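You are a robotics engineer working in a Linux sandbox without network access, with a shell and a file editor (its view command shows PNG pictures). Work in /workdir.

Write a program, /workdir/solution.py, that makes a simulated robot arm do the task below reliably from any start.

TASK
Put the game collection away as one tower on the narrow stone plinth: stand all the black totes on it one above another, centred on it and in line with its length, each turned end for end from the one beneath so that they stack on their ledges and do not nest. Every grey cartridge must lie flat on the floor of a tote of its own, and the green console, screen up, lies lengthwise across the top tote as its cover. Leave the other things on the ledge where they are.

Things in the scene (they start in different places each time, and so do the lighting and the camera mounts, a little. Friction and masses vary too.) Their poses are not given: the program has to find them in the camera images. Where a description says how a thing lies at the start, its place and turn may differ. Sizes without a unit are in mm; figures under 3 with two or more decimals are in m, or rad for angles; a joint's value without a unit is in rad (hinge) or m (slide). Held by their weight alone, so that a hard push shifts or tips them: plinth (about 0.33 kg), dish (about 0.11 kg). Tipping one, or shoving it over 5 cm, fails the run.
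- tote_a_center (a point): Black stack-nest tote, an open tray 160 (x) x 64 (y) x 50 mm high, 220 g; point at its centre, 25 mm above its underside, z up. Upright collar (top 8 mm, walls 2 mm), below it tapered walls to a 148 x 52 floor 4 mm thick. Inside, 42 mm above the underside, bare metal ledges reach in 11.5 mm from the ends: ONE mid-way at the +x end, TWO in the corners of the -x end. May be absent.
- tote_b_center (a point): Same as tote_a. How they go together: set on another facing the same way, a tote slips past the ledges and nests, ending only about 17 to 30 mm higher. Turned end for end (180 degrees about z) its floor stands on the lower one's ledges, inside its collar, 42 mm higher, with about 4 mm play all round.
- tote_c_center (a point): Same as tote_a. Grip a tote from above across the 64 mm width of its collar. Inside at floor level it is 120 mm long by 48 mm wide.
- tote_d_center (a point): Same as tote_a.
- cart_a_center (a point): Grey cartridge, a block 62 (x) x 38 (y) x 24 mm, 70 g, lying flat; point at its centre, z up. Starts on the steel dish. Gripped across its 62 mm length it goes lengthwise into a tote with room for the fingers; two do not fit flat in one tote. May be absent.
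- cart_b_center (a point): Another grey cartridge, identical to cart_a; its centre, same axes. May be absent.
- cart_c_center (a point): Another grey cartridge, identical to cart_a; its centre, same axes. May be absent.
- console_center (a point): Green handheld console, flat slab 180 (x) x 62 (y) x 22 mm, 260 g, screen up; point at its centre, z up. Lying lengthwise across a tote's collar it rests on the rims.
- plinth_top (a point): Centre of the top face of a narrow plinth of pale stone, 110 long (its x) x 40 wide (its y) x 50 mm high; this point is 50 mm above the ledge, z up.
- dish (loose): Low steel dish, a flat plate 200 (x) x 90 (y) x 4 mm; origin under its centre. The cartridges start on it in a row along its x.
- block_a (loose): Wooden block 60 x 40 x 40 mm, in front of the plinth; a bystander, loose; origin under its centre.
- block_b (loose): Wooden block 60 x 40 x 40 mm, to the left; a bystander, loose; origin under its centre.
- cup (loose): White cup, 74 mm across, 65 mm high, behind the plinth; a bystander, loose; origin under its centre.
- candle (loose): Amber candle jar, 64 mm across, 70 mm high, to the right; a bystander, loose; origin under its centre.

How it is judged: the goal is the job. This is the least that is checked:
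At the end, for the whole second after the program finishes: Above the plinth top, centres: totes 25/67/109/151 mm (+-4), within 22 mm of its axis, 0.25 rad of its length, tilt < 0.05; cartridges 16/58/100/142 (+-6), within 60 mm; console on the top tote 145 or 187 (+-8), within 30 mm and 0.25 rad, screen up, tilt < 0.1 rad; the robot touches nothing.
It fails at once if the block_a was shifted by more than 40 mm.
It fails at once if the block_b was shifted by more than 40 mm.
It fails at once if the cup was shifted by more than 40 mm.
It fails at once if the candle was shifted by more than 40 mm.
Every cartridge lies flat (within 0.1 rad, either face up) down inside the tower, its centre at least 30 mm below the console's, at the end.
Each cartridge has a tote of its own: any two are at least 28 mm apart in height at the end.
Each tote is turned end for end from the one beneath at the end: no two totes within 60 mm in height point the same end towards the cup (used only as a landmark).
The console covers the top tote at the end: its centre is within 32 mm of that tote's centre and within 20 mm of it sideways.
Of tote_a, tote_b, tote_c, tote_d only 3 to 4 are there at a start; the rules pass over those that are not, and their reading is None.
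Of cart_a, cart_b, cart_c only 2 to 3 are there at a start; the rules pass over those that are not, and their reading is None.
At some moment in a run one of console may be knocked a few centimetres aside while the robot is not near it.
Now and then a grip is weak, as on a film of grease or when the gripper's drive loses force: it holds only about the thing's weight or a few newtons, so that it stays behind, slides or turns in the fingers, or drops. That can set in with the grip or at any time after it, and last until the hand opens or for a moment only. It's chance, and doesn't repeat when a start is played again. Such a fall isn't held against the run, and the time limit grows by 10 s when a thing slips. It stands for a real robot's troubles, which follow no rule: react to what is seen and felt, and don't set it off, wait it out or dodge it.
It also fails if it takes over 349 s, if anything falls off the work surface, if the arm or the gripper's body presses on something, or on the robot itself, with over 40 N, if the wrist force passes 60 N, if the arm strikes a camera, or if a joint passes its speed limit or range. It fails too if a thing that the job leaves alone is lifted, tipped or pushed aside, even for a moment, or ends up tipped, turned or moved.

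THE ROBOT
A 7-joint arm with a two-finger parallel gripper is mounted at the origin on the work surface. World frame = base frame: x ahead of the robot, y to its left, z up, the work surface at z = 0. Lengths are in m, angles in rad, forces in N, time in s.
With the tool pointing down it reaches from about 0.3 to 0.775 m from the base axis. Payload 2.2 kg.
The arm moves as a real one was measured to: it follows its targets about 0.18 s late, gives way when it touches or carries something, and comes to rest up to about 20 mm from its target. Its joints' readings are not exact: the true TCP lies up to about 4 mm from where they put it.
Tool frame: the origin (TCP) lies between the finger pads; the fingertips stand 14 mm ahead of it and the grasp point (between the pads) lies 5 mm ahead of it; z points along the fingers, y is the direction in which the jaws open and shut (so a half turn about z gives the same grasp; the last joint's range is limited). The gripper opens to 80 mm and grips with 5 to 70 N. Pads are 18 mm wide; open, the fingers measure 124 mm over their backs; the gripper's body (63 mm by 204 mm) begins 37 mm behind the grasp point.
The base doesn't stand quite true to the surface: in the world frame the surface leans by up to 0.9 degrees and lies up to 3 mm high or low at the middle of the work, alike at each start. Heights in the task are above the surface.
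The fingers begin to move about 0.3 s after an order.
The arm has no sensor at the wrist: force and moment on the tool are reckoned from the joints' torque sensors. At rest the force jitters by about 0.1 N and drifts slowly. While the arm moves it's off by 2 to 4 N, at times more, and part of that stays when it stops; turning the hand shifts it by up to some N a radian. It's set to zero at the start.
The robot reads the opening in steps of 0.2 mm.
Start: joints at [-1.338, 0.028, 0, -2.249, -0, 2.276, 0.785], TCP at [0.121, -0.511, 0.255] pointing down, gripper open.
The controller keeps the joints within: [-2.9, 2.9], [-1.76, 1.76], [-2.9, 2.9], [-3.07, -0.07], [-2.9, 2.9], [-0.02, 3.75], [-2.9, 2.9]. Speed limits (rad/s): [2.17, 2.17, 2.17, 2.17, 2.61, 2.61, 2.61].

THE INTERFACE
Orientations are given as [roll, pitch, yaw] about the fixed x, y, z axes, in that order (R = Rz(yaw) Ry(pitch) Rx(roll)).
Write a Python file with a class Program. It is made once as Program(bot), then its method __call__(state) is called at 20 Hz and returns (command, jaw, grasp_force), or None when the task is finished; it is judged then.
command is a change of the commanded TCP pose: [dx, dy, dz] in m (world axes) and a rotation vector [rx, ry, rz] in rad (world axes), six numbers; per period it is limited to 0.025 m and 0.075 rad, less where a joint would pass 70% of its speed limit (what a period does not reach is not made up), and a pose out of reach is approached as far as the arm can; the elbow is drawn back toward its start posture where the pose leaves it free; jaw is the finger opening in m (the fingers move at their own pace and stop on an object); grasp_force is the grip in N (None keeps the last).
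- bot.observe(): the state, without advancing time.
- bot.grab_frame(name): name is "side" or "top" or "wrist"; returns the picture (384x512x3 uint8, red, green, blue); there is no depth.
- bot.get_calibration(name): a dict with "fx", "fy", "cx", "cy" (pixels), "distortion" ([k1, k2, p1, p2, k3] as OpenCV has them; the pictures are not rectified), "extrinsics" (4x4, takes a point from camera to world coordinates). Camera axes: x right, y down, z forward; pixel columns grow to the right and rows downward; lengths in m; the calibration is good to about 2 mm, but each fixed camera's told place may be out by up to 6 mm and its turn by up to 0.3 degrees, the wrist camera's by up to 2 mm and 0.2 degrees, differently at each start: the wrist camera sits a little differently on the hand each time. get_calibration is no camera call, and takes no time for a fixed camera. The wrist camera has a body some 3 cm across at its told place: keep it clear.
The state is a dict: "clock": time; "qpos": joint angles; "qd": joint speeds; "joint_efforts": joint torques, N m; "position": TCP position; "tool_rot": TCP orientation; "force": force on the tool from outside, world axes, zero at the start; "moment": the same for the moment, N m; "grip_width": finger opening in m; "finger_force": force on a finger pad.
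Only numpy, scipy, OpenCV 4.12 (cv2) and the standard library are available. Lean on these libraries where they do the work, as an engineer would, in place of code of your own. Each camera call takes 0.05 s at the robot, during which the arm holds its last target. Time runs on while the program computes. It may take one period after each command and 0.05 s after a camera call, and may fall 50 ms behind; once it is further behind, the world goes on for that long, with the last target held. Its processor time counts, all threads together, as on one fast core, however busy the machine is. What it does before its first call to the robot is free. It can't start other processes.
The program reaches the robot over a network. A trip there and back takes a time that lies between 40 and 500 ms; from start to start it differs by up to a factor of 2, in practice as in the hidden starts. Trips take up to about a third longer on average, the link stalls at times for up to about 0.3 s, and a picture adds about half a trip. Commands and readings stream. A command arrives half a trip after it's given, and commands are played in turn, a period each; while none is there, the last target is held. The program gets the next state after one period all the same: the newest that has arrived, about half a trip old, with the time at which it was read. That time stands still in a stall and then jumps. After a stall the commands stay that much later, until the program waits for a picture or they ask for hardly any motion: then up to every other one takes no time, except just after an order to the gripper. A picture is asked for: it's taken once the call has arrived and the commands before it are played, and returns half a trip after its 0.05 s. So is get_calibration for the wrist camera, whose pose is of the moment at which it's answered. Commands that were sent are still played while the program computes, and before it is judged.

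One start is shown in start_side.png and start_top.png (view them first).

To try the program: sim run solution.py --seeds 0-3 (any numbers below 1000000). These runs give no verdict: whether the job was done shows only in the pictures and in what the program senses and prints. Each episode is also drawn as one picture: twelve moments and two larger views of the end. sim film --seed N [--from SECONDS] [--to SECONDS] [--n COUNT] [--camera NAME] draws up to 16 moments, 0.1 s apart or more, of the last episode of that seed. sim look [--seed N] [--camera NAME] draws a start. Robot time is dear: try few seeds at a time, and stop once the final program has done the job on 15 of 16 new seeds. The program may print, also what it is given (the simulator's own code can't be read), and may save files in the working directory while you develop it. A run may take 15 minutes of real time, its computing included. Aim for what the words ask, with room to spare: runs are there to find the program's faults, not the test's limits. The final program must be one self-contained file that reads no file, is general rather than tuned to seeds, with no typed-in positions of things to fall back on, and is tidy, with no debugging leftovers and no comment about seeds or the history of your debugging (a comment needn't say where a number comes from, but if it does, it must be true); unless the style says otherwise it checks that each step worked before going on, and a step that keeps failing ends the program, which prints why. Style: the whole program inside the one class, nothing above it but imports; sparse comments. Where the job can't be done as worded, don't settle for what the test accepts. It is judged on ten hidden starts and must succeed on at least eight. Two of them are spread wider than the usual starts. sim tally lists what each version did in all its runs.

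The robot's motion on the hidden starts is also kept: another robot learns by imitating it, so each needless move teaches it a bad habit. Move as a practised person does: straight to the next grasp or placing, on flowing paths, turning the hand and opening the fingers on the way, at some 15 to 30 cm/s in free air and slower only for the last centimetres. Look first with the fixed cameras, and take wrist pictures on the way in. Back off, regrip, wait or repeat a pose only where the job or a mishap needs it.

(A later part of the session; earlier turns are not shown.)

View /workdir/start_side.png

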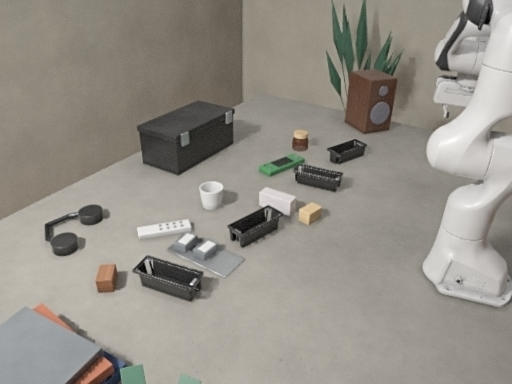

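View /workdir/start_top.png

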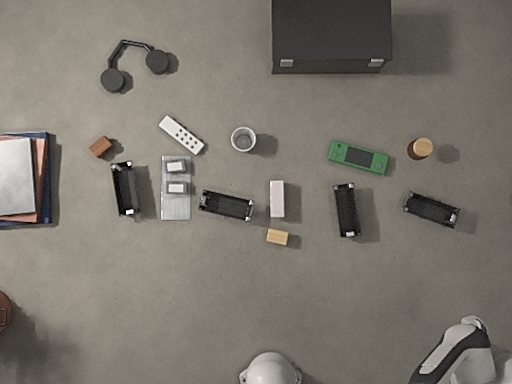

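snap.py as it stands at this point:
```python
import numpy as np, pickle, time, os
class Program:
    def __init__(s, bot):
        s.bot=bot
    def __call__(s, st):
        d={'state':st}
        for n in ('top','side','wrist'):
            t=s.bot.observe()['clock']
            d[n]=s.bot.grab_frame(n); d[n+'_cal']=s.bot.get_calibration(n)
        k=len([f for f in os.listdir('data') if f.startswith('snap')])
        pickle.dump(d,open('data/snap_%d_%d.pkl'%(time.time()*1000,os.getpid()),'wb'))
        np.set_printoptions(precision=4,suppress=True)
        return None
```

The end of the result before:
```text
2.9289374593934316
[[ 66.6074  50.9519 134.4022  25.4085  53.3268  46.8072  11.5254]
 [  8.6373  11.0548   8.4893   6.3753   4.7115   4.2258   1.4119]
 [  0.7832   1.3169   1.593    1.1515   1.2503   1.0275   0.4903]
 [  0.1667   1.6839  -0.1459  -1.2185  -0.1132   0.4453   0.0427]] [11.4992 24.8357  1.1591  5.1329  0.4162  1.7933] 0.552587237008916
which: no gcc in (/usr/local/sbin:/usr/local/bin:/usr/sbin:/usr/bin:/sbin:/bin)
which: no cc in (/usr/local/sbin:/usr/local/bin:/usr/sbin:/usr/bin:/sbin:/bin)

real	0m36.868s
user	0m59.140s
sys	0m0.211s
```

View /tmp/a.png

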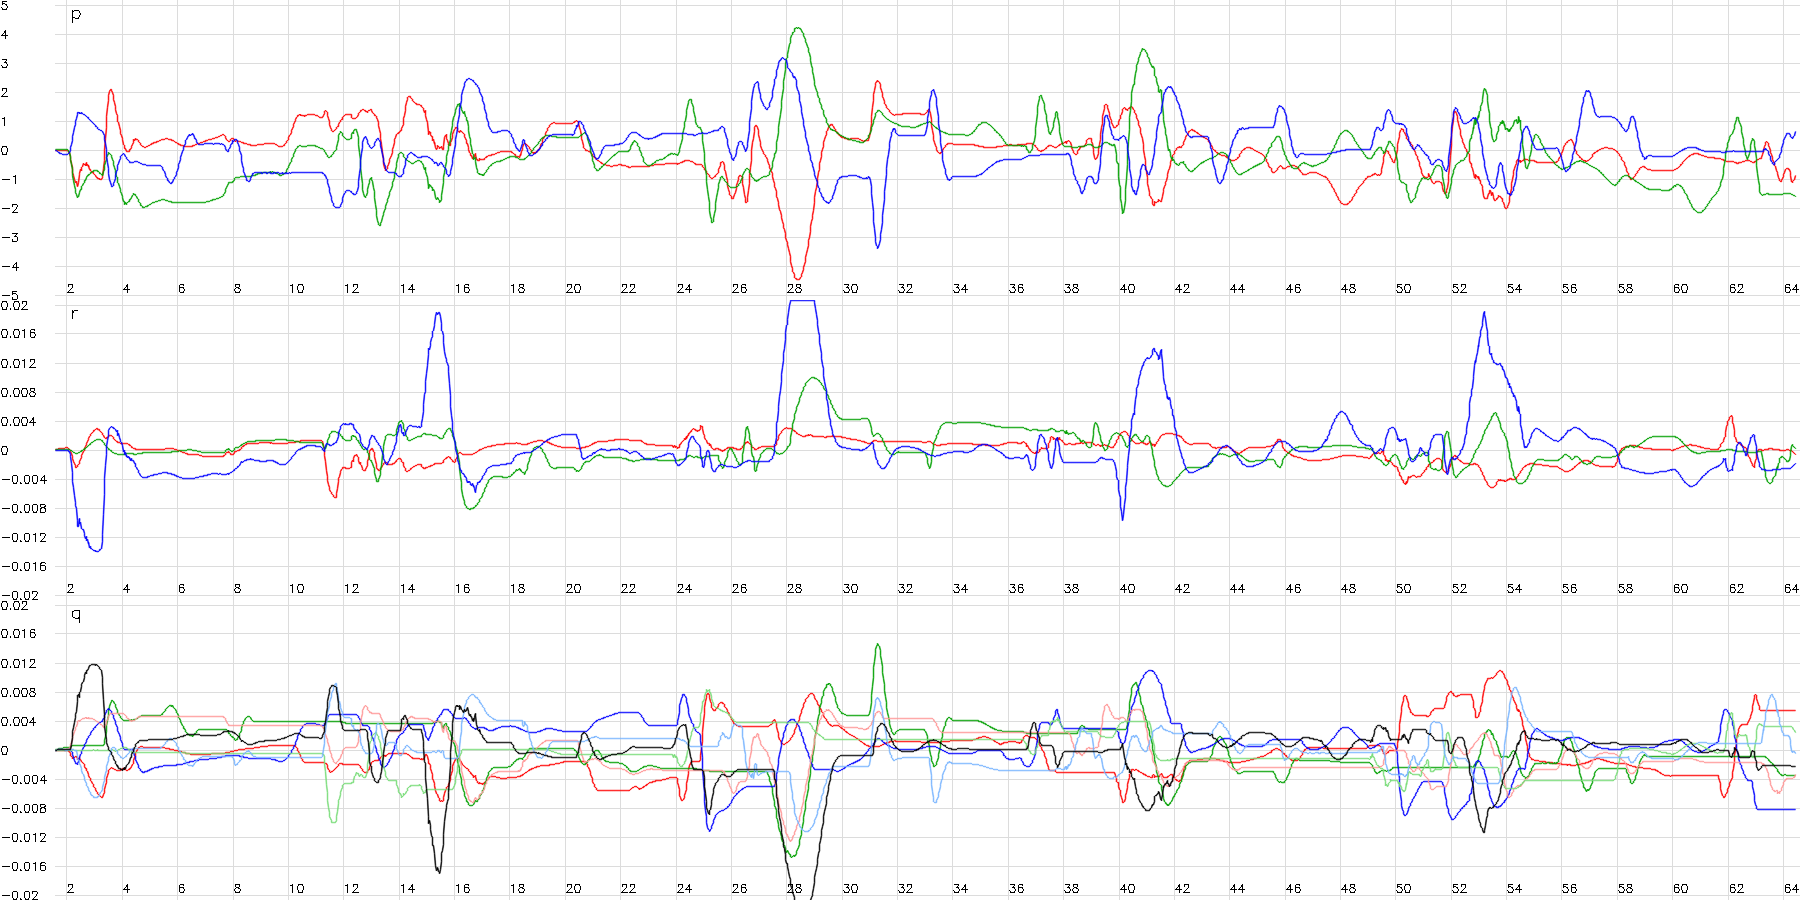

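```bash
cd /workdir; for s in $(seq 24 63); do sim run snap.py --seeds $s >/dev/null; mv data/snap_* data/s$s.pkl; done
cat > dev/ortho.py <<'E'
import pickle,numpy as np,cv2
log,pics=pickle.load(open('data/probe.pkl','rb'))
def proj(c,P):
    E=np.linalg.inv(c['extrinsics']);X=P@E[:3,:3].T+E[:3,3];u=X[...,:2]/X[...,2:];u=u*(1+c['distortion'][0]*(u**2).sum(-1,keepdims=True));return u*c['fx']+[c['cx'],c['cy']]
def back(c,uv,z):
    E=c['extrinsics'];d=E[:3,:3]@[(uv[0]-c['cx'])/c['fx'],(uv[1]-c['cy'])/c['fx'],1];return E[:3,3]+d*(z-E[2,3])/d[2]
out=[]
for i,a,b,z in ((1,(290,35),(340,365),.05),(2,(218,80),(218,175),.028),(6,(268,5),(300,250),.022),(4,(232,80),(228,305),.05),(5,(310,88),(296,325),.05)):
    im,c,_,_=pics[i];A=back(c,a,z);B=back(c,b,z);m=(A+B)/2;x=(A-B)/np.linalg.norm(A-B);y=np.cross([0,0,1],x)
    g=np.stack(np.meshgrid(np.arange(-180,180),np.arange(-480,480)),-1)*.0002
    P=m-g[...,1:]*x-g[...,:1]*y
    o=cv2.remap(im,proj(c,P).astype(np.float32),None,cv2.INTER_CUBIC);out.append((255*(o/255)**.7).astype(np.uint8))
cv2.imwrite('/tmp/a.png',np.hstack(out)[...,::-1])
E
python3 dev/ortho.py
```

View /tmp/a.png

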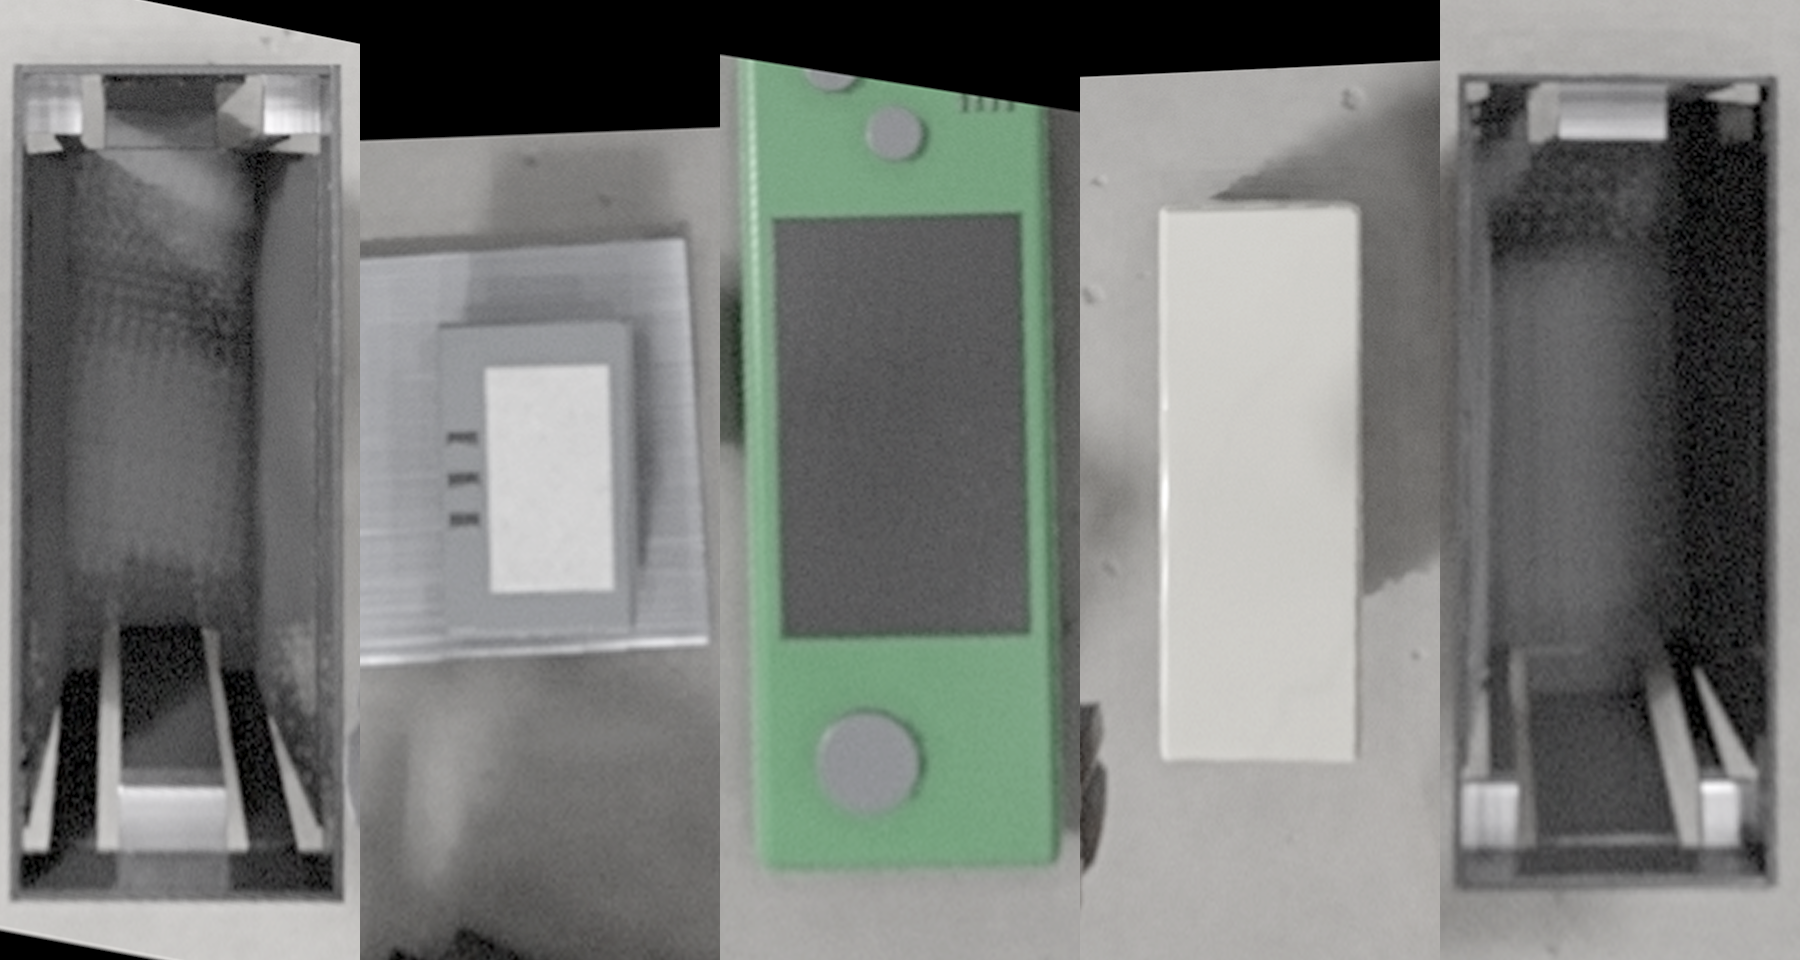

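```bash
cd /workdir; cat > dev/part_head.py <<'E'
import itertools
from types import SimpleNamespace

import cv2
import numpy as np
from scipy.spatial.transform import Rotation


class Program:
    """Loads the cartridges into totes, stacks the totes on the plinth and covers them with the console."""

    class Mishap(Exception):
        """A step did not work and may be tried again."""

    # Half length, half width and height. A thing's frame is under its centre, x along its length.
    SIZE = {"tote": (.080, .032, .050), "cartridge": (.031, .019, .024), "console": (.090, .031, .022),
            "plinth": (.055, .020, .050), "block": (.030, .020, .040), "remote": (.078, .020, .020),
            "cup": (.037, .037, .065), "candle": (.032, .032, .070)}
    # Rectangles seen on a thing: image channel, sign of (inside - outside), offset in y, and the
    # (half length, half width, height) of each level that may form the outline.
    OUTLINES = {
        "tote": [("grey", -1, 0, [(.080, .032, .050), (.080, .032, .042), (.074, .026, 0)])],
        "cartridge": [("grey", 1, .003, [(.023, .0125, .024)])],
        "console": [("green", 1, 0, [(.090, .031, .020), (.090, .031, .002)]),
                    ("green", -1, 0, [(.043, .0255, .022)])],
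        "plinth": [("grey", 1, 0, [(.055, .020, .050)])],
        "block": [("warm", 1, 0, [(.030, .020, .040), (.030, .020, 0)])],
        "remote": [("grey", 1, 0, [(.078, .020, .020)])]}
E
cat > dev/part_vision.py <<'E'

    # ---------------------------------------------------------------- geometry

    @staticmethod
    def pose(x=0., y=0., z=0., yaw=0., pitch=0., roll=0.):
        T = np.eye(4)
        T[:3, :3] = Rotation.from_euler("xyz", [roll, pitch, yaw]).as_matrix()
        T[:3, 3] = x, y, z
        return T

    @staticmethod
    def nudged(T, step):
        out = T.copy()
        out[:3, 3] += step[:3]
        out[:3, :3] = cv2.Rodrigues(np.array(step[3:], float))[0] @ T[:3, :3]
        return out

    @staticmethod
    def difference(A, B):
        """The step that takes pose B to pose A."""
        return np.concatenate([A[:3, 3] - B[:3, 3], Rotation.from_matrix(A[:3, :3] @ B[:3, :3].T).as_rotvec()])

    @staticmethod
    def apply(T, points):
        return np.asarray(points) @ T[:3, :3].T + T[:3, 3]

    @staticmethod
    def heading(T):
        return np.arctan2(T[1, 0], T[0, 0])

    @staticmethod
    def distance(A, B):
        return np.hypot(*(A[:2, 3] - B[:2, 3]))

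    @staticmethod
    def tilt(A, B):
        return np.arccos(np.clip(A[:3, 2] @ B[:3, 2], -1, 1))

    def on_table(self, x, y, yaw=0., height=0.):
        level, slope_x, slope_y = self.table
        z = level + slope_x * (x - .5) + slope_y * y + height
        return self.nudged(self.pose(x, y, z, yaw), [0, 0, 0, slope_y, -slope_x, 0])

    def height(self, T):
        return T[2, 3] - self.on_table(*T[:2, 3])[2, 3]

    def note_table(self, T, height):
        """Refit the surface's level and lean with a thing seen standing at a known height."""
        self.table_rows.append(np.array([1, T[0, 3] - .5, T[1, 3], T[2, 3] - height]) / .0015)
        rows = np.array(self.table_rows)
        self.table = np.linalg.lstsq(rows[:, :3], rows[:, 3], rcond=None)[0]

    # ---------------------------------------------------------------- vision

    def make_view(self, image, calibration, camera):
        K = np.array([[calibration["fx"], 0, calibration["cx"]], [0, calibration["fy"], calibration["cy"]], [0, 0, 1]])
        rgb = cv2.undistort(image, K, np.asarray(calibration["distortion"], float)).astype(np.float32)
        r, g, b = cv2.split(rgb)
        grey = (r + g + b) / 3
        usable = np.zeros(grey.shape, np.uint8)
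        usable[4:-4, 4:-4] = 1
        return SimpleNamespace(P=K @ np.linalg.inv(camera)[:3], centre=camera[:3, 3], usable=usable, grey=grey,
                               white=cv2.min(cv2.min(r, g), b), green=(g - (r + b) / 2) / (grey + 8),
                               warm=(r - b) / (grey + 8))

    @staticmethod
    def project(view, points):
        h = points @ view.P[:, :3].T + view.P[:, 3]
        return h[..., :2] / np.maximum(h[..., 2:], 1e-3)

    def sample(self, view, image, points):
        pixels = self.project(view, points).astype(np.float32).reshape(1, -1, 2)
        return cv2.remap(image, pixels, None, cv2.INTER_LINEAR, borderMode=cv2.BORDER_REPLICATE).reshape(points.shape[:-1])

    def patch(self, view, T, x, y, z):
        """Grey values over the rectangle x[0]..x[1], y[0]..y[1] of a thing."""
        grid = np.array([(u, v, z) for u in np.linspace(*x, 5) for v in np.linspace(*y, 5)])
        return self.sample(view, view.grey, self.apply(T, grid))

    @staticmethod
    def rectify(view, image, plane, half, cell):
        """The image as seen straight onto the x-y plane of a pose; `half` cells each way."""
        grid = np.array([[cell, 0, -cell * half[0]], [0, cell, -cell * half[1]], [0, 0, 0], [0, 0, 1]])
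        return cv2.warpPerspective(image, view.P @ plane @ grid, (2 * half[0] + 1, 2 * half[1] + 1),
                                   flags=cv2.INTER_LINEAR | cv2.WARP_INVERSE_MAP, borderMode=cv2.BORDER_REPLICATE)

    def search(self, view, kind, around, reach, turns, cell=.002, count=1):
        """Best (score, pose) matches near a pose: a rectangle that stands out on all four sides."""
        channel, sign, _, levels = self.OUTLINES[kind][0]
        length, width, top = levels[0]
        image = getattr(view, channel) if channel != "grey" else sign * np.log((view.white if sign > 0 else view.grey) + 8)
        nx, ny = round(length / cell), round(width / cell)
        band = 1 if kind == "cartridge" else 2
        n = round(reach / cell)
        pad = nx + 2 * band + 1
        found = []
        for turn in turns:
            frame = around @ self.pose(yaw=turn)
            flat = self.rectify(view, image, frame @ self.pose(z=top), (n + pad, n + pad), cell)
            inner = cv2.dilate(flat, np.ones((1, 2 * round(.008 / cell) + 1))) if kind == "tote" else flat
            at = lambda a, dx, dy: a[pad + dy:pad + dy + 2 * n + 1, pad + dx:pad + dx + 2 * n + 1]
            strip = 2 * band - 1
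            along = cv2.blur(flat, (2 * nx - 1, strip))
            across, across_in = (cv2.blur(a, (strip, 2 * ny - 1)) for a in (flat, inner))
            sides = [at(along, 0, s * (ny - band)) - at(along, 0, s * (ny + band)) for s in (-1, 1)]
            sides += [at(across_in, s * (nx - band), 0) - at(across, s * (nx + band), 0) for s in (-1, 1)]
            score = np.minimum.reduce(sides) * .6 + sum(sides) * .1
            for _ in range(count):
                _, best, _, (col, row) = cv2.minMaxLoc(score)
                found.append((best, frame @ self.pose((col - n) * cell, (row - n) * cell)))
                cv2.circle(score, (col, row), 2 * ny, -9, -1)
        distinct = []
        for score, T in sorted(found, key=lambda f: -f[0]):
            if len(distinct) < count and all(self.distance(T, other) > 1.9 * width for _, other in distinct):
                distinct.append((score, T))
        return distinct

    def search_disc(self, view, kind, image, inner, outer):
        """Pose of the round thing whose top is brightest between two radii, in every direction."""
        cell, half = .003, (110, 210)
        plane = self.on_table(.55, 0, height=self.SIZE[kind][2])
        flat = self.rectify(view, image, plane, half, cell)
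        shifted = lambda radius, a: cv2.warpAffine(
            flat, np.array([[1, 0, radius * np.cos(a) / cell], [0, 1, radius * np.sin(a) / cell]]), flat.shape[::-1],
            borderMode=cv2.BORDER_REPLICATE)
        spokes = [sum(shifted(r, a) for r in inner) / len(inner) - sum(shifted(r, a) for r in outer) / len(outer)
                  for a in np.arange(16) * np.pi / 8]
        spokes = np.sort(spokes, axis=0)
        col, row = cv2.minMaxLoc(spokes[:10].mean(0))[3]
        return self.on_table(*self.apply(plane, [(col - half[0]) * cell, (row - half[1]) * cell, 0])[:2])

    def edge_points(self, view, kind, T):
        """Points on a thing's visible outlines, their outward normals, and the (channel, sign) of each run of them."""
        eye = self.apply(np.linalg.inv(T), view.centre)
        points, normals, looks = [], [], []
        for channel, sign, offset, levels in self.OUTLINES[kind]:
            for axis, side in itertools.product((0, 1), (-1, 1)):
                level = max(levels, key=lambda l: (l[axis] - side * eye[axis]) / (eye[2] - l[2]))
                run = np.zeros((20, 3))
                run[:, axis] = side * level[axis]
                run[:, 1 - axis] = np.linspace(-.88, .88, 20) * level[1 - axis]
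                points.append(run + [0, offset, level[2]])
                normals.append(np.tile(np.eye(3)[axis] * side, (20, 1)))
                looks.append((channel, sign))
        return np.array(points), np.array(normals), looks

    def fit(self, view, kind, start, spread, windows=(7, 4, 3, 2)):
        """Fit a thing's outlines to image edges. Returns its pose and the share of the outline that agrees."""
        T, agreed = start, 0.
        for window in windows:
            local, normals, looks = self.edge_points(view, kind, T)
            points = self.apply(T, local)
            pixels = self.project(view, points)
            tangent = self.project(view, self.apply(T, local + .001 * np.cross([0, 0, 1], normals))) - pixels
            out = tangent[..., ::-1] * [1, -1] / np.linalg.norm(tangent, axis=-1, keepdims=True).clip(1e-6)
            out *= np.sign(((self.project(view, self.apply(T, local + .001 * normals)) - pixels) * out).sum(-1, keepdims=True))
            steps = np.arange(-window - 1, window + 1.01, .25)
            scan = (pixels[:, :, None] + steps[:, None] * out[:, :, None]).astype(np.float32)
            seen = cv2.remap(view.usable, pixels.astype(np.float32), None, cv2.INTER_NEAREST).ravel() > 0
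            if seen.sum() < 20:
                return T, 0.
            slopes = []
            for run, (channel, sign) in zip(scan, looks):
                profile = cv2.blur(cv2.remap(getattr(view, channel), run, None, cv2.INTER_CUBIC), (3, 3))
                scale = profile.mean(1, keepdims=True) + 8 if channel == "grey" else .5
                slopes.append(sign * (profile[:, :-8] - profile[:, 8:]) / scale)
            slopes, steps = np.concatenate(slopes), steps[4:-4]
            peak = slopes.argmax(1)
            miss, strength = steps[peak], slopes.max(1)
            trust = seen * (abs(miss) < window) * np.clip(strength / .08 - .4, 0, 1)

            flat, pixels, out = points.reshape(-1, 3), pixels.reshape(-1, 2), out.reshape(-1, 2)
            moves = [*np.eye(3), *(np.cross(axis, flat - T[:3, 3]) for axis in np.eye(3))]
            J = np.array([((self.project(view, flat + 1e-4 * m) - pixels) * out).sum(1) / 1e-4 for m in moves]).T
            prior, step = self.difference(start, T), np.zeros(6)
            for tolerance in (window, window / 2, 1., .7):
                weight = np.sqrt(trust / (1 + ((miss - J @ step) / tolerance) ** 2) ** 2) / 1.5
                step = np.linalg.lstsq(np.vstack([J * weight[:, None], np.diag(1 / np.array(spread))]),
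                                       np.concatenate([miss * weight, prior / spread]), rcond=None)[0]
            T = self.nudged(T, step)
            agreed = (trust * (abs(miss - J @ step) < 1)).sum() / seen.sum()
        return T, agreed

    def end_evidence(self, view, kind, T):
        """Positive if the thing points the way T does, negative if it is turned end for end."""
        if kind == "cartridge":
            marked = [self.patch(view, T @ self.pose(y=.003), (-.011, .011), (s * .016, s * .0195), .024) for s in (-1, 1)]
            plain = [self.patch(view, T @ self.pose(y=.003), (-.011, .011), (s * .0142, s * .0148), .024) for s in (-1, 1)]
            return marked[0].std() / plain[0].mean() - marked[1].std() / plain[1].mean()
        evidence = 0.
        for end in (-1, 1):
            x = (end * .069, end * .075)
            middle, left, right = (np.log(np.percentile(self.patch(view, T, x, y, .042), 40) + 8)
                                   for y in ((-.007, .007), (.021, .026), (-.026, -.021)))
            evidence += end * (middle - (left + right) / 2)
        return evidence

    def oriented(self, view, kind, T):
        if kind not in ("tote", "cartridge") or self.end_evidence(view, kind, T) >= 0:
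            return T
        return T @ self.pose(y=2 * self.OUTLINES[kind][0][2], yaw=np.pi)

    def find_all(self, view, kind, count):
        """Candidates for a kind of thing over the whole work area, best first, as (score, pose)."""
        turns = np.arange(0, np.pi, np.pi / {"tote": 24, "console": 18, "block": 10, "cartridge": 12}.get(kind, 24))
        found = []
        for score, T in self.search(view, kind, self.on_table(.5, 0), .62, turns, .003, count + 4):
            if T[0, 3] > .1 and .22 < np.hypot(*T[:2, 3]) < (.9 if kind == "remote" else .82):
                start = self.on_table(*T[:2, 3], self.heading(T), .004 * (kind == "cartridge"))
                T, agreed = self.fit(view, kind, start, (.01, .01, 1e-4, 1e-3, 1e-3, .2), (3, 2, 2))
                found.append((score * agreed, T))
        return sorted(found, key=lambda f: -f[0])[:count]
E
cat > dev/tv.py <<'E'
import pickle,numpy as np,cv2,time,sys
exec(open('dev/part_head.py').read()+open('dev/part_vision.py').read())
cv2.setNumThreads(1)
P=Program();P.table=np.zeros(3)
ims=[]
for s in range(64):
    d=pickle.load(open(f'data/s{s}.pkl','rb'));v=P.make_view(d['top'],d['top_cal'],d['top_cal']['extrinsics'])
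    im=cv2.resize(d['top'][...,::-1],None,fx=2,fy=2);txt='';t0=time.time()
    for kind,n,col in (('tote',5,(0,0,255)),('cartridge',4,(255,0,0)),('console',2,(0,255,255)),('plinth',2,(255,0,255)),('block',3,(0,255,0)),('remote',1,(255,255,0))):
        f=P.find_all(v,kind,n);txt+=' | '+kind[:3]+' '+' '.join('%.2f'%a for a,T in f)
        if kind=='tote': txt+=' e'+' '.join('%.1f'%abs(P.end_evidence(v,kind,T)) for a,T in f[:4])
        for a,T in f:
            if a<.4*f[0][0]: continue
            T=P.oriented(v,kind,T);l,w,h=P.SIZE[kind]
            c=P.project(v,P.apply(T,[(l,w,h),(l,-w,h),(-l,-w,h),(-l,w,h),(l,w,h),(0,0,h)]))*2+.5
            cv2.polylines(im,[np.round(c).astype(np.int32)],0,col,1)
    for kind,img,i,o in (('cup',np.log(v.white+8),[.034],[.042,.027]),('candle',v.warm+.0,[.02,.024],[.044])):
        T=P.search_disc(v,kind,img,i,o);c=P.project(v,P.apply(T,[0,0,.067]))*2;cv2.circle(im,tuple(c.astype(int)),22,(255,0,0) if kind=='cup' else (0,0,255),1)
    print(s,txt,'%.2fs'%(time.time()-t0));im=im[170:620,130:960].copy();cv2.putText(im,str(s),(5,20),0,.7,(255,255,255));ims.append(im)
for k in range(8): cv2.imwrite(f'/tmp/m{k}.png',np.vstack([np.hstack(ims[k*8+2*i:k*8+2*i+2]) for i in range(4)]))
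E
OMP_NUM_THREADS=1 python3 dev/tv.py
```

View /tmp/m0.png

```text
0  | tot 0.64 0.49 0.29 0.22 e3.0 2.9 3.3 0.5 | car 0.54 0.47 0.27 0.20 | con 0.08 0.02 | pli 0.49 0.17 | blo 0.28 0.13 0.03 | rem 0.36 0.55s
1  | tot 0.34 0.32 0.26 0.19 0.14 e2.5 2.4 1.1 0.1 | car 0.49 0.43 0.40 0.12 | con 0.11 0.01 | pli 0.59 0.19 | blo 0.20 0.08 0.07 | rem 0.34 0.54s
2  | tot 0.57 0.50 0.42 0.21 0.16 e1.4 2.7 2.8 0.5 | car 0.44 0.40 0.33 0.18 | con 0.11 0.01 | pli 0.45 0.22 | blo 0.27 0.17 0.06 | rem 0.39 0.48s
3  | tot 0.55 0.51 0.34 0.10 e1.3 0.4 0.3 0.2 | car 0.49 0.37 0.26 0.15 | con 0.09 0.01 | pli 0.52 0.22 | blo 0.19 0.15 0.08 | rem 0.32 0.52s
4  | tot 0.45 0.41 0.29 0.13 e3.3 2.8 2.5 0.2 | car 0.55 0.47 0.25 0.15 | con 0.11 0.01 | pli 0.53 0.20 | blo 0.16 0.13 0.07 | rem 0.37 0.52s
5  | tot 0.55 0.48 0.36 0.35 0.15 e1.2 2.2 3.1 2.4 | car 0.42 0.38 0.37 0.17 | con 0.09 0.01 | pli 0.51 0.21 | blo 0.16 0.15 | rem 0.35 0.52s
6  | tot 0.37 0.35 0.24 0.14 e1.7 2.2 1.7 0.1 | car 0.33 0.30 0.23 0.11 | con 0.11 0.01 | pli 0.53 | blo 0.23 0.08 | rem 0.25 0.47s
7  | tot 0.64 0.63 0.41 0.37 0.16 e2.0 2.7 0.6 2.7 | car 0.59 0.54 0.35 0.30 | con 0.15 0.01 | pli 0.50 0.21 | blo 0.17 0.10 0.06 | rem 0.33 0.49s
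8  | tot 0.62 0.36 0.33 0.19 0.16 e2.4 0.2 2.6 0.3 | car 0.34 0.34 0.25 0.15 | con 0.13 0.01 | pli 0.60 0.19 | blo 0.21 | rem 0.39 0.53s
9  | tot 0.67 0.54 0.47 0.38 0.23 e3.1 3.0 2.4 2.7 | car 0.48 0.47 0.46 0.15 | con 0.13 0.01 | pli 0.58 0.23 | blo 0.18 0.14 0.06 | rem 0.35 0.53s
10  | tot 0.43 0.35 0.30 0.11 e2.2 1.9 2.3 0.1 | car 0.36 0.31 0.28 0.21 | con 0.08 0.01 | pli 0.59 0.19 | blo 0.19 0.15 0.06 | rem 0.36 0.51s
11  | tot 0.61 0.52 0.31 0.11 0.11 e2.3 2.2 2.7 0.0 | car 0.50 0.50 0.30 0.21 | con 0.13 0.01 | pli 0.62 0.18 | blo 0.26 0.13 0.09 | rem 0.37 0.54s
12  | tot 0.58 0.51 0.48 0.19 0.10 e2.8 1.7 1.8 0.1 | car 0.61 0.57 0.53 0.16 | con 0.12 0.01 | pli 0.52 0.19 | blo 0.29 0.16 0.06 | rem 0.31 0.56s
13  | tot 0.44 0.33 0.32 0.27 0.09 e2.4 2.8 2.4 2.4 | car 0.42 0.35 0.13 0.10 | con 0.10 0.01 | pli 0.52 0.15 | blo 0.13 0.09 0.06 | rem 0.37 0.55s
14  | tot 0.90 0.72 0.38 0.32 0.16 e1.5 2.3 1.4 1.7 | car 0.49 0.43 0.37 0.15 | con 0.12 0.01 | pli 0.45 0.19 | blo 0.13 0.12 | rem 0.30 0.57s
15  | tot 0.43 0.39 0.28 0.21 0.19 e2.0 2.3 2.4 2.2 | car 0.57 0.50 0.44 0.12 | con 0.06 0.01 | pli 0.49 0.19 | blo 0.16 0.14 0.06 | rem 0.30 0.55s
16  | tot 0.53 0.52 0.52 e2.3 2.7 1.9 | car 0.49 0.49 0.44 0.17 | con 0.10 0.01 | pli 0.55 0.18 | blo 0.21 0.14 0.06 | rem 0.29 0.54s
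17  | tot 0.35 0.31 0.17 0.13 0.09 e1.9 2.0 0.1 0.1 | car 0.50 0.36 0.10 0.09 | con 0.08 0.01 | pli 0.50 0.13 | blo 0.18 0.07 0.05 | rem 0.26 0.55s
18  | tot 0.59 0.38 0.34 0.30 0.11 e2.9 2.3 2.3 2.1 | car 0.32 0.29 0.14 0.13 | con 0.11 0.01 | pli 0.55 0.20 | blo 0.24 0.11 | rem 0.27 0.56s
19  | tot 0.42 0.32 0.21 0.19 0.09 e2.2 2.6 0.3 2.2 | car 0.41 0.39 0.18 0.18 | con 0.08 0.01 | pli 0.56 0.19 | blo 0.20 0.14 | rem 0.34 0.54s
20  | tot 0.49 0.38 0.28 0.28 0.17 e2.7 2.0 1.6 1.7 | car 0.51 0.51 0.30 0.15 | con 0.09 0.01 | pli 0.63 0.17 | blo 0.24 0.13 0.05 | rem 0.39 0.51s
21  | tot 0.56 0.27 0.25 0.24 e2.5 2.1 0.2 2.2 | car 0.46 0.39 0.37 0.16 | con 0.06 0.01 | pli 0.43 0.18 | blo 0.18 0.12 0.06 | rem 0.26 0.50s
22  | tot 0.51 0.49 0.48 0.19 0.14 e2.2 2.8 2.6 0.2 | car 0.53 0.49 0.49 0.34 | con 0.11 0.01 | pli 0.61 0.23 | blo 0.23 0.12 | rem 0.30 0.49s
23  | tot 0.43 0.30 0.26 0.19 0.16 e2.8 2.5 0.3 0.1 | car 0.44 0.36 0.35 0.18 | con 0.13 0.01 | pli 0.61 0.26 | blo 0.22 0.08 0.07 | rem 0.32 0.52s
24  | tot 0.54 0.34 0.34 0.32 0.07 e2.7 2.4 2.3 0.3 | car 0.40 0.31 0.27 0.16 | con 0.11 0.01 | pli 0.66 0.22 | blo 0.22 0.09 0.05 | rem 0.33 0.52s
25  | tot 0.31 0.31 0.28 0.28 0.12 e2.1 1.5 1.0 1.2 | car 0.41 0.34 0.31 0.12 | con 0.08 0.01 | pli 0.50 0.15 | blo 0.14 0.11 | rem 0.27 0.49s
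26  | tot 0.47 0.42 0.36 0.36 0.23 e2.2 2.9 1.7 1.6 | car 0.47 0.41 0.12 0.09 | con 0.10 0.01 | pli 0.55 0.20 | blo 0.23 0.11 0.05 | rem 0.32 0.50s
27  | tot 0.64 0.39 0.38 0.25 0.24 e3.2 1.0 2.5 0.0 | car 0.46 0.37 0.35 0.21 | con 0.15 0.01 | pli 0.58 0.18 | blo 0.21 0.16 0.05 | rem 0.33 0.50s
28  | tot 0.40 0.34 0.29 0.14 0.11 e0.3 2.4 3.3 0.4 | car 0.45 0.41 0.37 0.16 | con 0.12 0.01 | pli 0.57 0.16 | blo 0.20 0.11 0.07 | rem 0.14 0.52s
29  | tot 0.46 0.45 0.45 0.14 0.13 e3.3 3.1 2.5 0.3 | car 0.38 0.34 0.26 0.19 | con 0.12 0.01 | pli 0.54 0.23 | blo 0.28 0.12 | rem 0.33 0.57s
30  | tot 0.43 0.37 0.32 0.19 0.11 e2.8 1.8 2.3 0.3 | car 0.37 0.36 0.17 0.12 | con 0.08 0.01 | pli 0.58 0.16 | blo 0.25 0.13 0.06 | rem 0.31 0.57s
31  | tot 0.45 0.29 0.23 0.19 0.11 e2.1 1.9 1.2 1.9 | car 0.62 0.52 0.50 0.29 | con 0.05 0.01 | pli 0.55 0.19 | blo 0.15 0.05 | rem 0.37 0.56s
32  | tot 0.62 0.51 0.22 0.16 0.10 e2.9 3.2 0.6 0.6 | car 0.51 0.50 0.17 0.16 | con 0.12 0.01 | pli 0.66 0.27 | blo 0.20 0.12 0.07 | rem 0.33 0.54s
33  | tot 0.68 0.54 0.32 0.32 0.25 e3.1 2.4 1.7 2.1 | car 0.55 0.51 0.47 0.19 | con 0.11 0.01 | pli 0.45 0.31 | blo 0.29 0.10 0.05 | rem 0.35 0.56s
34  | tot 0.45 0.38 0.37 0.10 0.07 e1.7 1.9 1.9 0.2 | car 0.46 0.45 0.24 0.16 | con 0.09 0.01 | pli 0.65 0.18 | blo 0.16 0.12 0.07 | rem 0.32 0.55s
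35  | tot 0.39 0.34 0.28 0.26 0.16 e0.4 2.0 1.6 2.3 | car 0.44 0.42 0.17 0.15 | con 0.10 0.01 | pli 0.56 0.16 | blo 0.15 0.09 0.07 | rem 0.34 0.55s
36  | tot 0.40 0.33 0.23 0.23 0.22 e1.9 2.9 1.7 0.4 | car 0.51 0.45 0.44 | con 0.08 0.01 | pli 0.55 0.16 | blo 0.16 0.13 0.05 | rem 0.30 0.52s
37  | tot 0.64 0.56 0.54 0.46 0.23 e3.5 2.7 3.0 2.7 | car 0.48 0.47 0.39 0.27 | con 0.08 0.01 | pli 0.54 0.21 | blo 0.23 0.11 | rem 0.31 0.53s
38  | tot 0.41 0.39 0.30 0.29 0.15 e1.6 1.4 2.1 1.8 | car 0.44 0.42 0.15 0.11 | con 0.11 0.01 | pli 0.51 0.22 | blo 0.20 0.07 0.05 | rem 0.28 0.52s
39  | tot 0.53 0.46 0.37 0.24 0.19 e3.3 2.3 3.0 0.3 | car 0.40 0.38 0.20 0.19 | con 0.09 0.01 | pli 0.55 0.28 | blo 0.12 | rem 0.38 0.53s
40  | tot 0.47 0.34 0.32 0.20 e2.3 2.2 2.4 0.2 | car 0.42 0.41 0.23 0.15 | con 0.08 0.01 | pli 0.44 0.20 | blo 0.17 0.10 0.05 | rem 0.31 0.49s
41  | tot 0.38 0.31 0.25 0.15 0.13 e1.6 3.8 2.7 0.5 | car 0.45 0.39 0.25 0.18 | con 0.06 0.01 | pli 0.57 0.29 | blo 0.19 0.08 0.08 | rem 0.36 0.52s
42  | tot 0.48 0.47 0.37 0.23 0.19 e1.6 1.3 1.8 0.1 | car 0.36 0.35 0.32 0.15 | con 0.08 0.01 | pli 0.49 0.15 | blo 0.15 0.09 0.07 | rem 0.25 0.53s
43  | tot 0.61 0.38 0.37 0.29 e3.6 3.2 2.8 0.5 | car 0.39 0.28 0.14 0.12 | con 0.14 0.01 | pli 0.60 0.21 | blo 0.16 0.06 | rem 0.30 0.51s
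44  | tot 0.45 0.43 0.20 0.14 0.10 e1.2 1.3 0.0 0.3 | car 0.47 0.46 0.39 0.26 | con 0.10 0.01 | pli 0.57 0.19 | blo 0.21 0.12 | rem 0.34 0.50s
45  | tot 0.55 0.40 0.37 0.20 0.12 e2.7 3.7 2.3 0.2 | car 0.39 0.38 0.32 0.31 | con 0.11 0.01 | pli 0.69 0.19 | blo 0.25 0.12 0.07 | rem 0.32 0.50s
46  | tot 0.48 0.35 0.25 0.23 0.12 e4.5 3.0 0.1 1.5 | car 0.48 0.47 0.37 0.23 | con 0.11 0.01 | pli 0.45 0.22 | blo 0.20 0.13 0.07 | rem 0.36 0.51s
47  | tot 0.48 0.41 0.26 0.15 0.09 e2.9 2.2 3.1 0.3 | car 0.44 0.37 0.21 0.15 | con 0.12 0.01 | pli 0.54 0.29 | blo 0.17 0.09 | rem 0.42 0.51s
48  | tot 0.43 0.40 0.39 0.18 0.09 e2.0 3.3 2.7 0.0 | car 0.53 0.47 0.39 0.29 | con 0.12 0.01 | pli 0.59 0.21 | blo 0.21 0.12 | rem 0.40 0.51s
49  | tot 0.42 0.40 0.38 0.36 0.21 e2.2 2.1 2.8 2.1 | car 0.51 0.38 0.12 0.10 | con 0.10 0.01 | pli 0.45 0.14 | blo 0.17 0.16 | rem 0.29 0.56s
50  | tot 0.58 0.50 0.46 0.11 0.11 e2.4 2.2 1.9 0.5 | car 0.55 0.51 0.42 0.28 | con 0.05 0.01 | pli 0.71 0.21 | blo 0.15 0.09 | rem 0.38 0.54s
51  | tot 0.56 0.50 0.43 0.33 0.15 e2.3 2.3 2.7 3.0 | car 0.41 0.40 0.26 0.16 | con 0.09 0.01 | pli 0.55 0.18 | blo 0.28 0.06 | rem 0.30 0.54s
52  | tot 0.62 0.53 0.50 0.49 0.14 e2.3 2.7 2.9 1.8 | car 0.45 0.44 0.41 0.26 | con 0.14 0.01 | pli 0.50 0.22 | blo 0.28 0.13 0.05 | rem 0.34 0.50s
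53  | tot 0.47 0.37 0.36 0.24 0.09 e3.1 3.1 3.1 0.2 | car 0.42 0.41 0.25 0.15 | con 0.16 0.01 | pli 0.65 0.22 | blo 0.12 | rem 0.43 0.53s
54  | tot 0.46 0.40 0.26 0.25 0.14 e2.3 1.9 1.3 1.9 | car 0.48 0.46 0.45 0.25 | con 0.09 0.01 | pli 0.50 0.16 | blo 0.19 0.12 0.06 | rem 0.38 0.50s
55  | tot 0.40 0.37 0.24 0.17 e2.7 2.6 2.5 0.4 | car 0.45 0.39 0.34 0.28 | con 0.13 0.01 | pli 0.67 0.19 | blo 0.15 0.15 0.05 | rem 0.38 0.53s
56  | tot 0.67 0.62 0.56 0.52 0.14 e2.7 3.9 3.2 4.1 | car 0.58 0.47 0.46 0.26 | con 0.11 0.01 | pli 0.46 0.19 | blo 0.20 0.13 0.05 | rem 0.34 0.55s
57  | tot 0.68 0.53 0.40 0.26 0.22 e3.2 1.3 2.4 0.1 | car 0.40 0.37 0.18 0.15 | con 0.11 0.01 | pli 0.54 0.19 | blo 0.21 0.09 0.05 | rem 0.38 0.55s
58  | tot 0.28 0.26 0.25 0.23 0.12 e2.1 2.2 1.8 0.3 | car 0.59 0.49 0.11 | con 0.07 0.01 | pli 0.49 0.15 | blo 0.14 0.12 0.04 | rem 0.29 0.55s
59  | tot 0.57 0.39 0.35 0.13 0.12 e2.6 1.4 2.6 0.6 | car 0.45 0.40 0.38 0.20 | con 0.08 0.01 | pli 0.55 0.18 | blo 0.26 0.15 0.04 | rem 0.35 0.55s
60  | tot 0.53 0.48 0.26 0.21 0.05 e3.0 2.9 0.2 2.6 | car 0.37 0.36 0.31 0.13 | con 0.12 0.01 | pli 0.50 0.16 | blo 0.17 0.12 0.07 | rem 0.26 0.53s
61  | tot 0.89 0.64 0.52 0.51 0.23 e3.9 2.4 3.5 3.1 | car 0.47 0.41 0.26 0.12 | con 0.07 0.01 | pli 0.56 0.32 | blo 0.22 0.13 | rem 0.36 0.53s
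62  | tot 0.64 0.59 0.53 0.25 0.23 e2.3 0.5 4.0 0.4 | car 0.50 0.47 0.36 0.23 | con 0.09 0.01 | pli 0.40 0.17 | blo 0.20 0.12 0.06 | rem 0.27 0.54s
63  | tot 0.46 0.27 0.23 0.23 0.10 e0.3 1.8 1.9 1.6 | car 0.43 0.35 0.25 0.16 | con 0.07 0.01 | pli 0.61 0.18 | blo 0.22 0.12 | rem 0.33 0.53s
```

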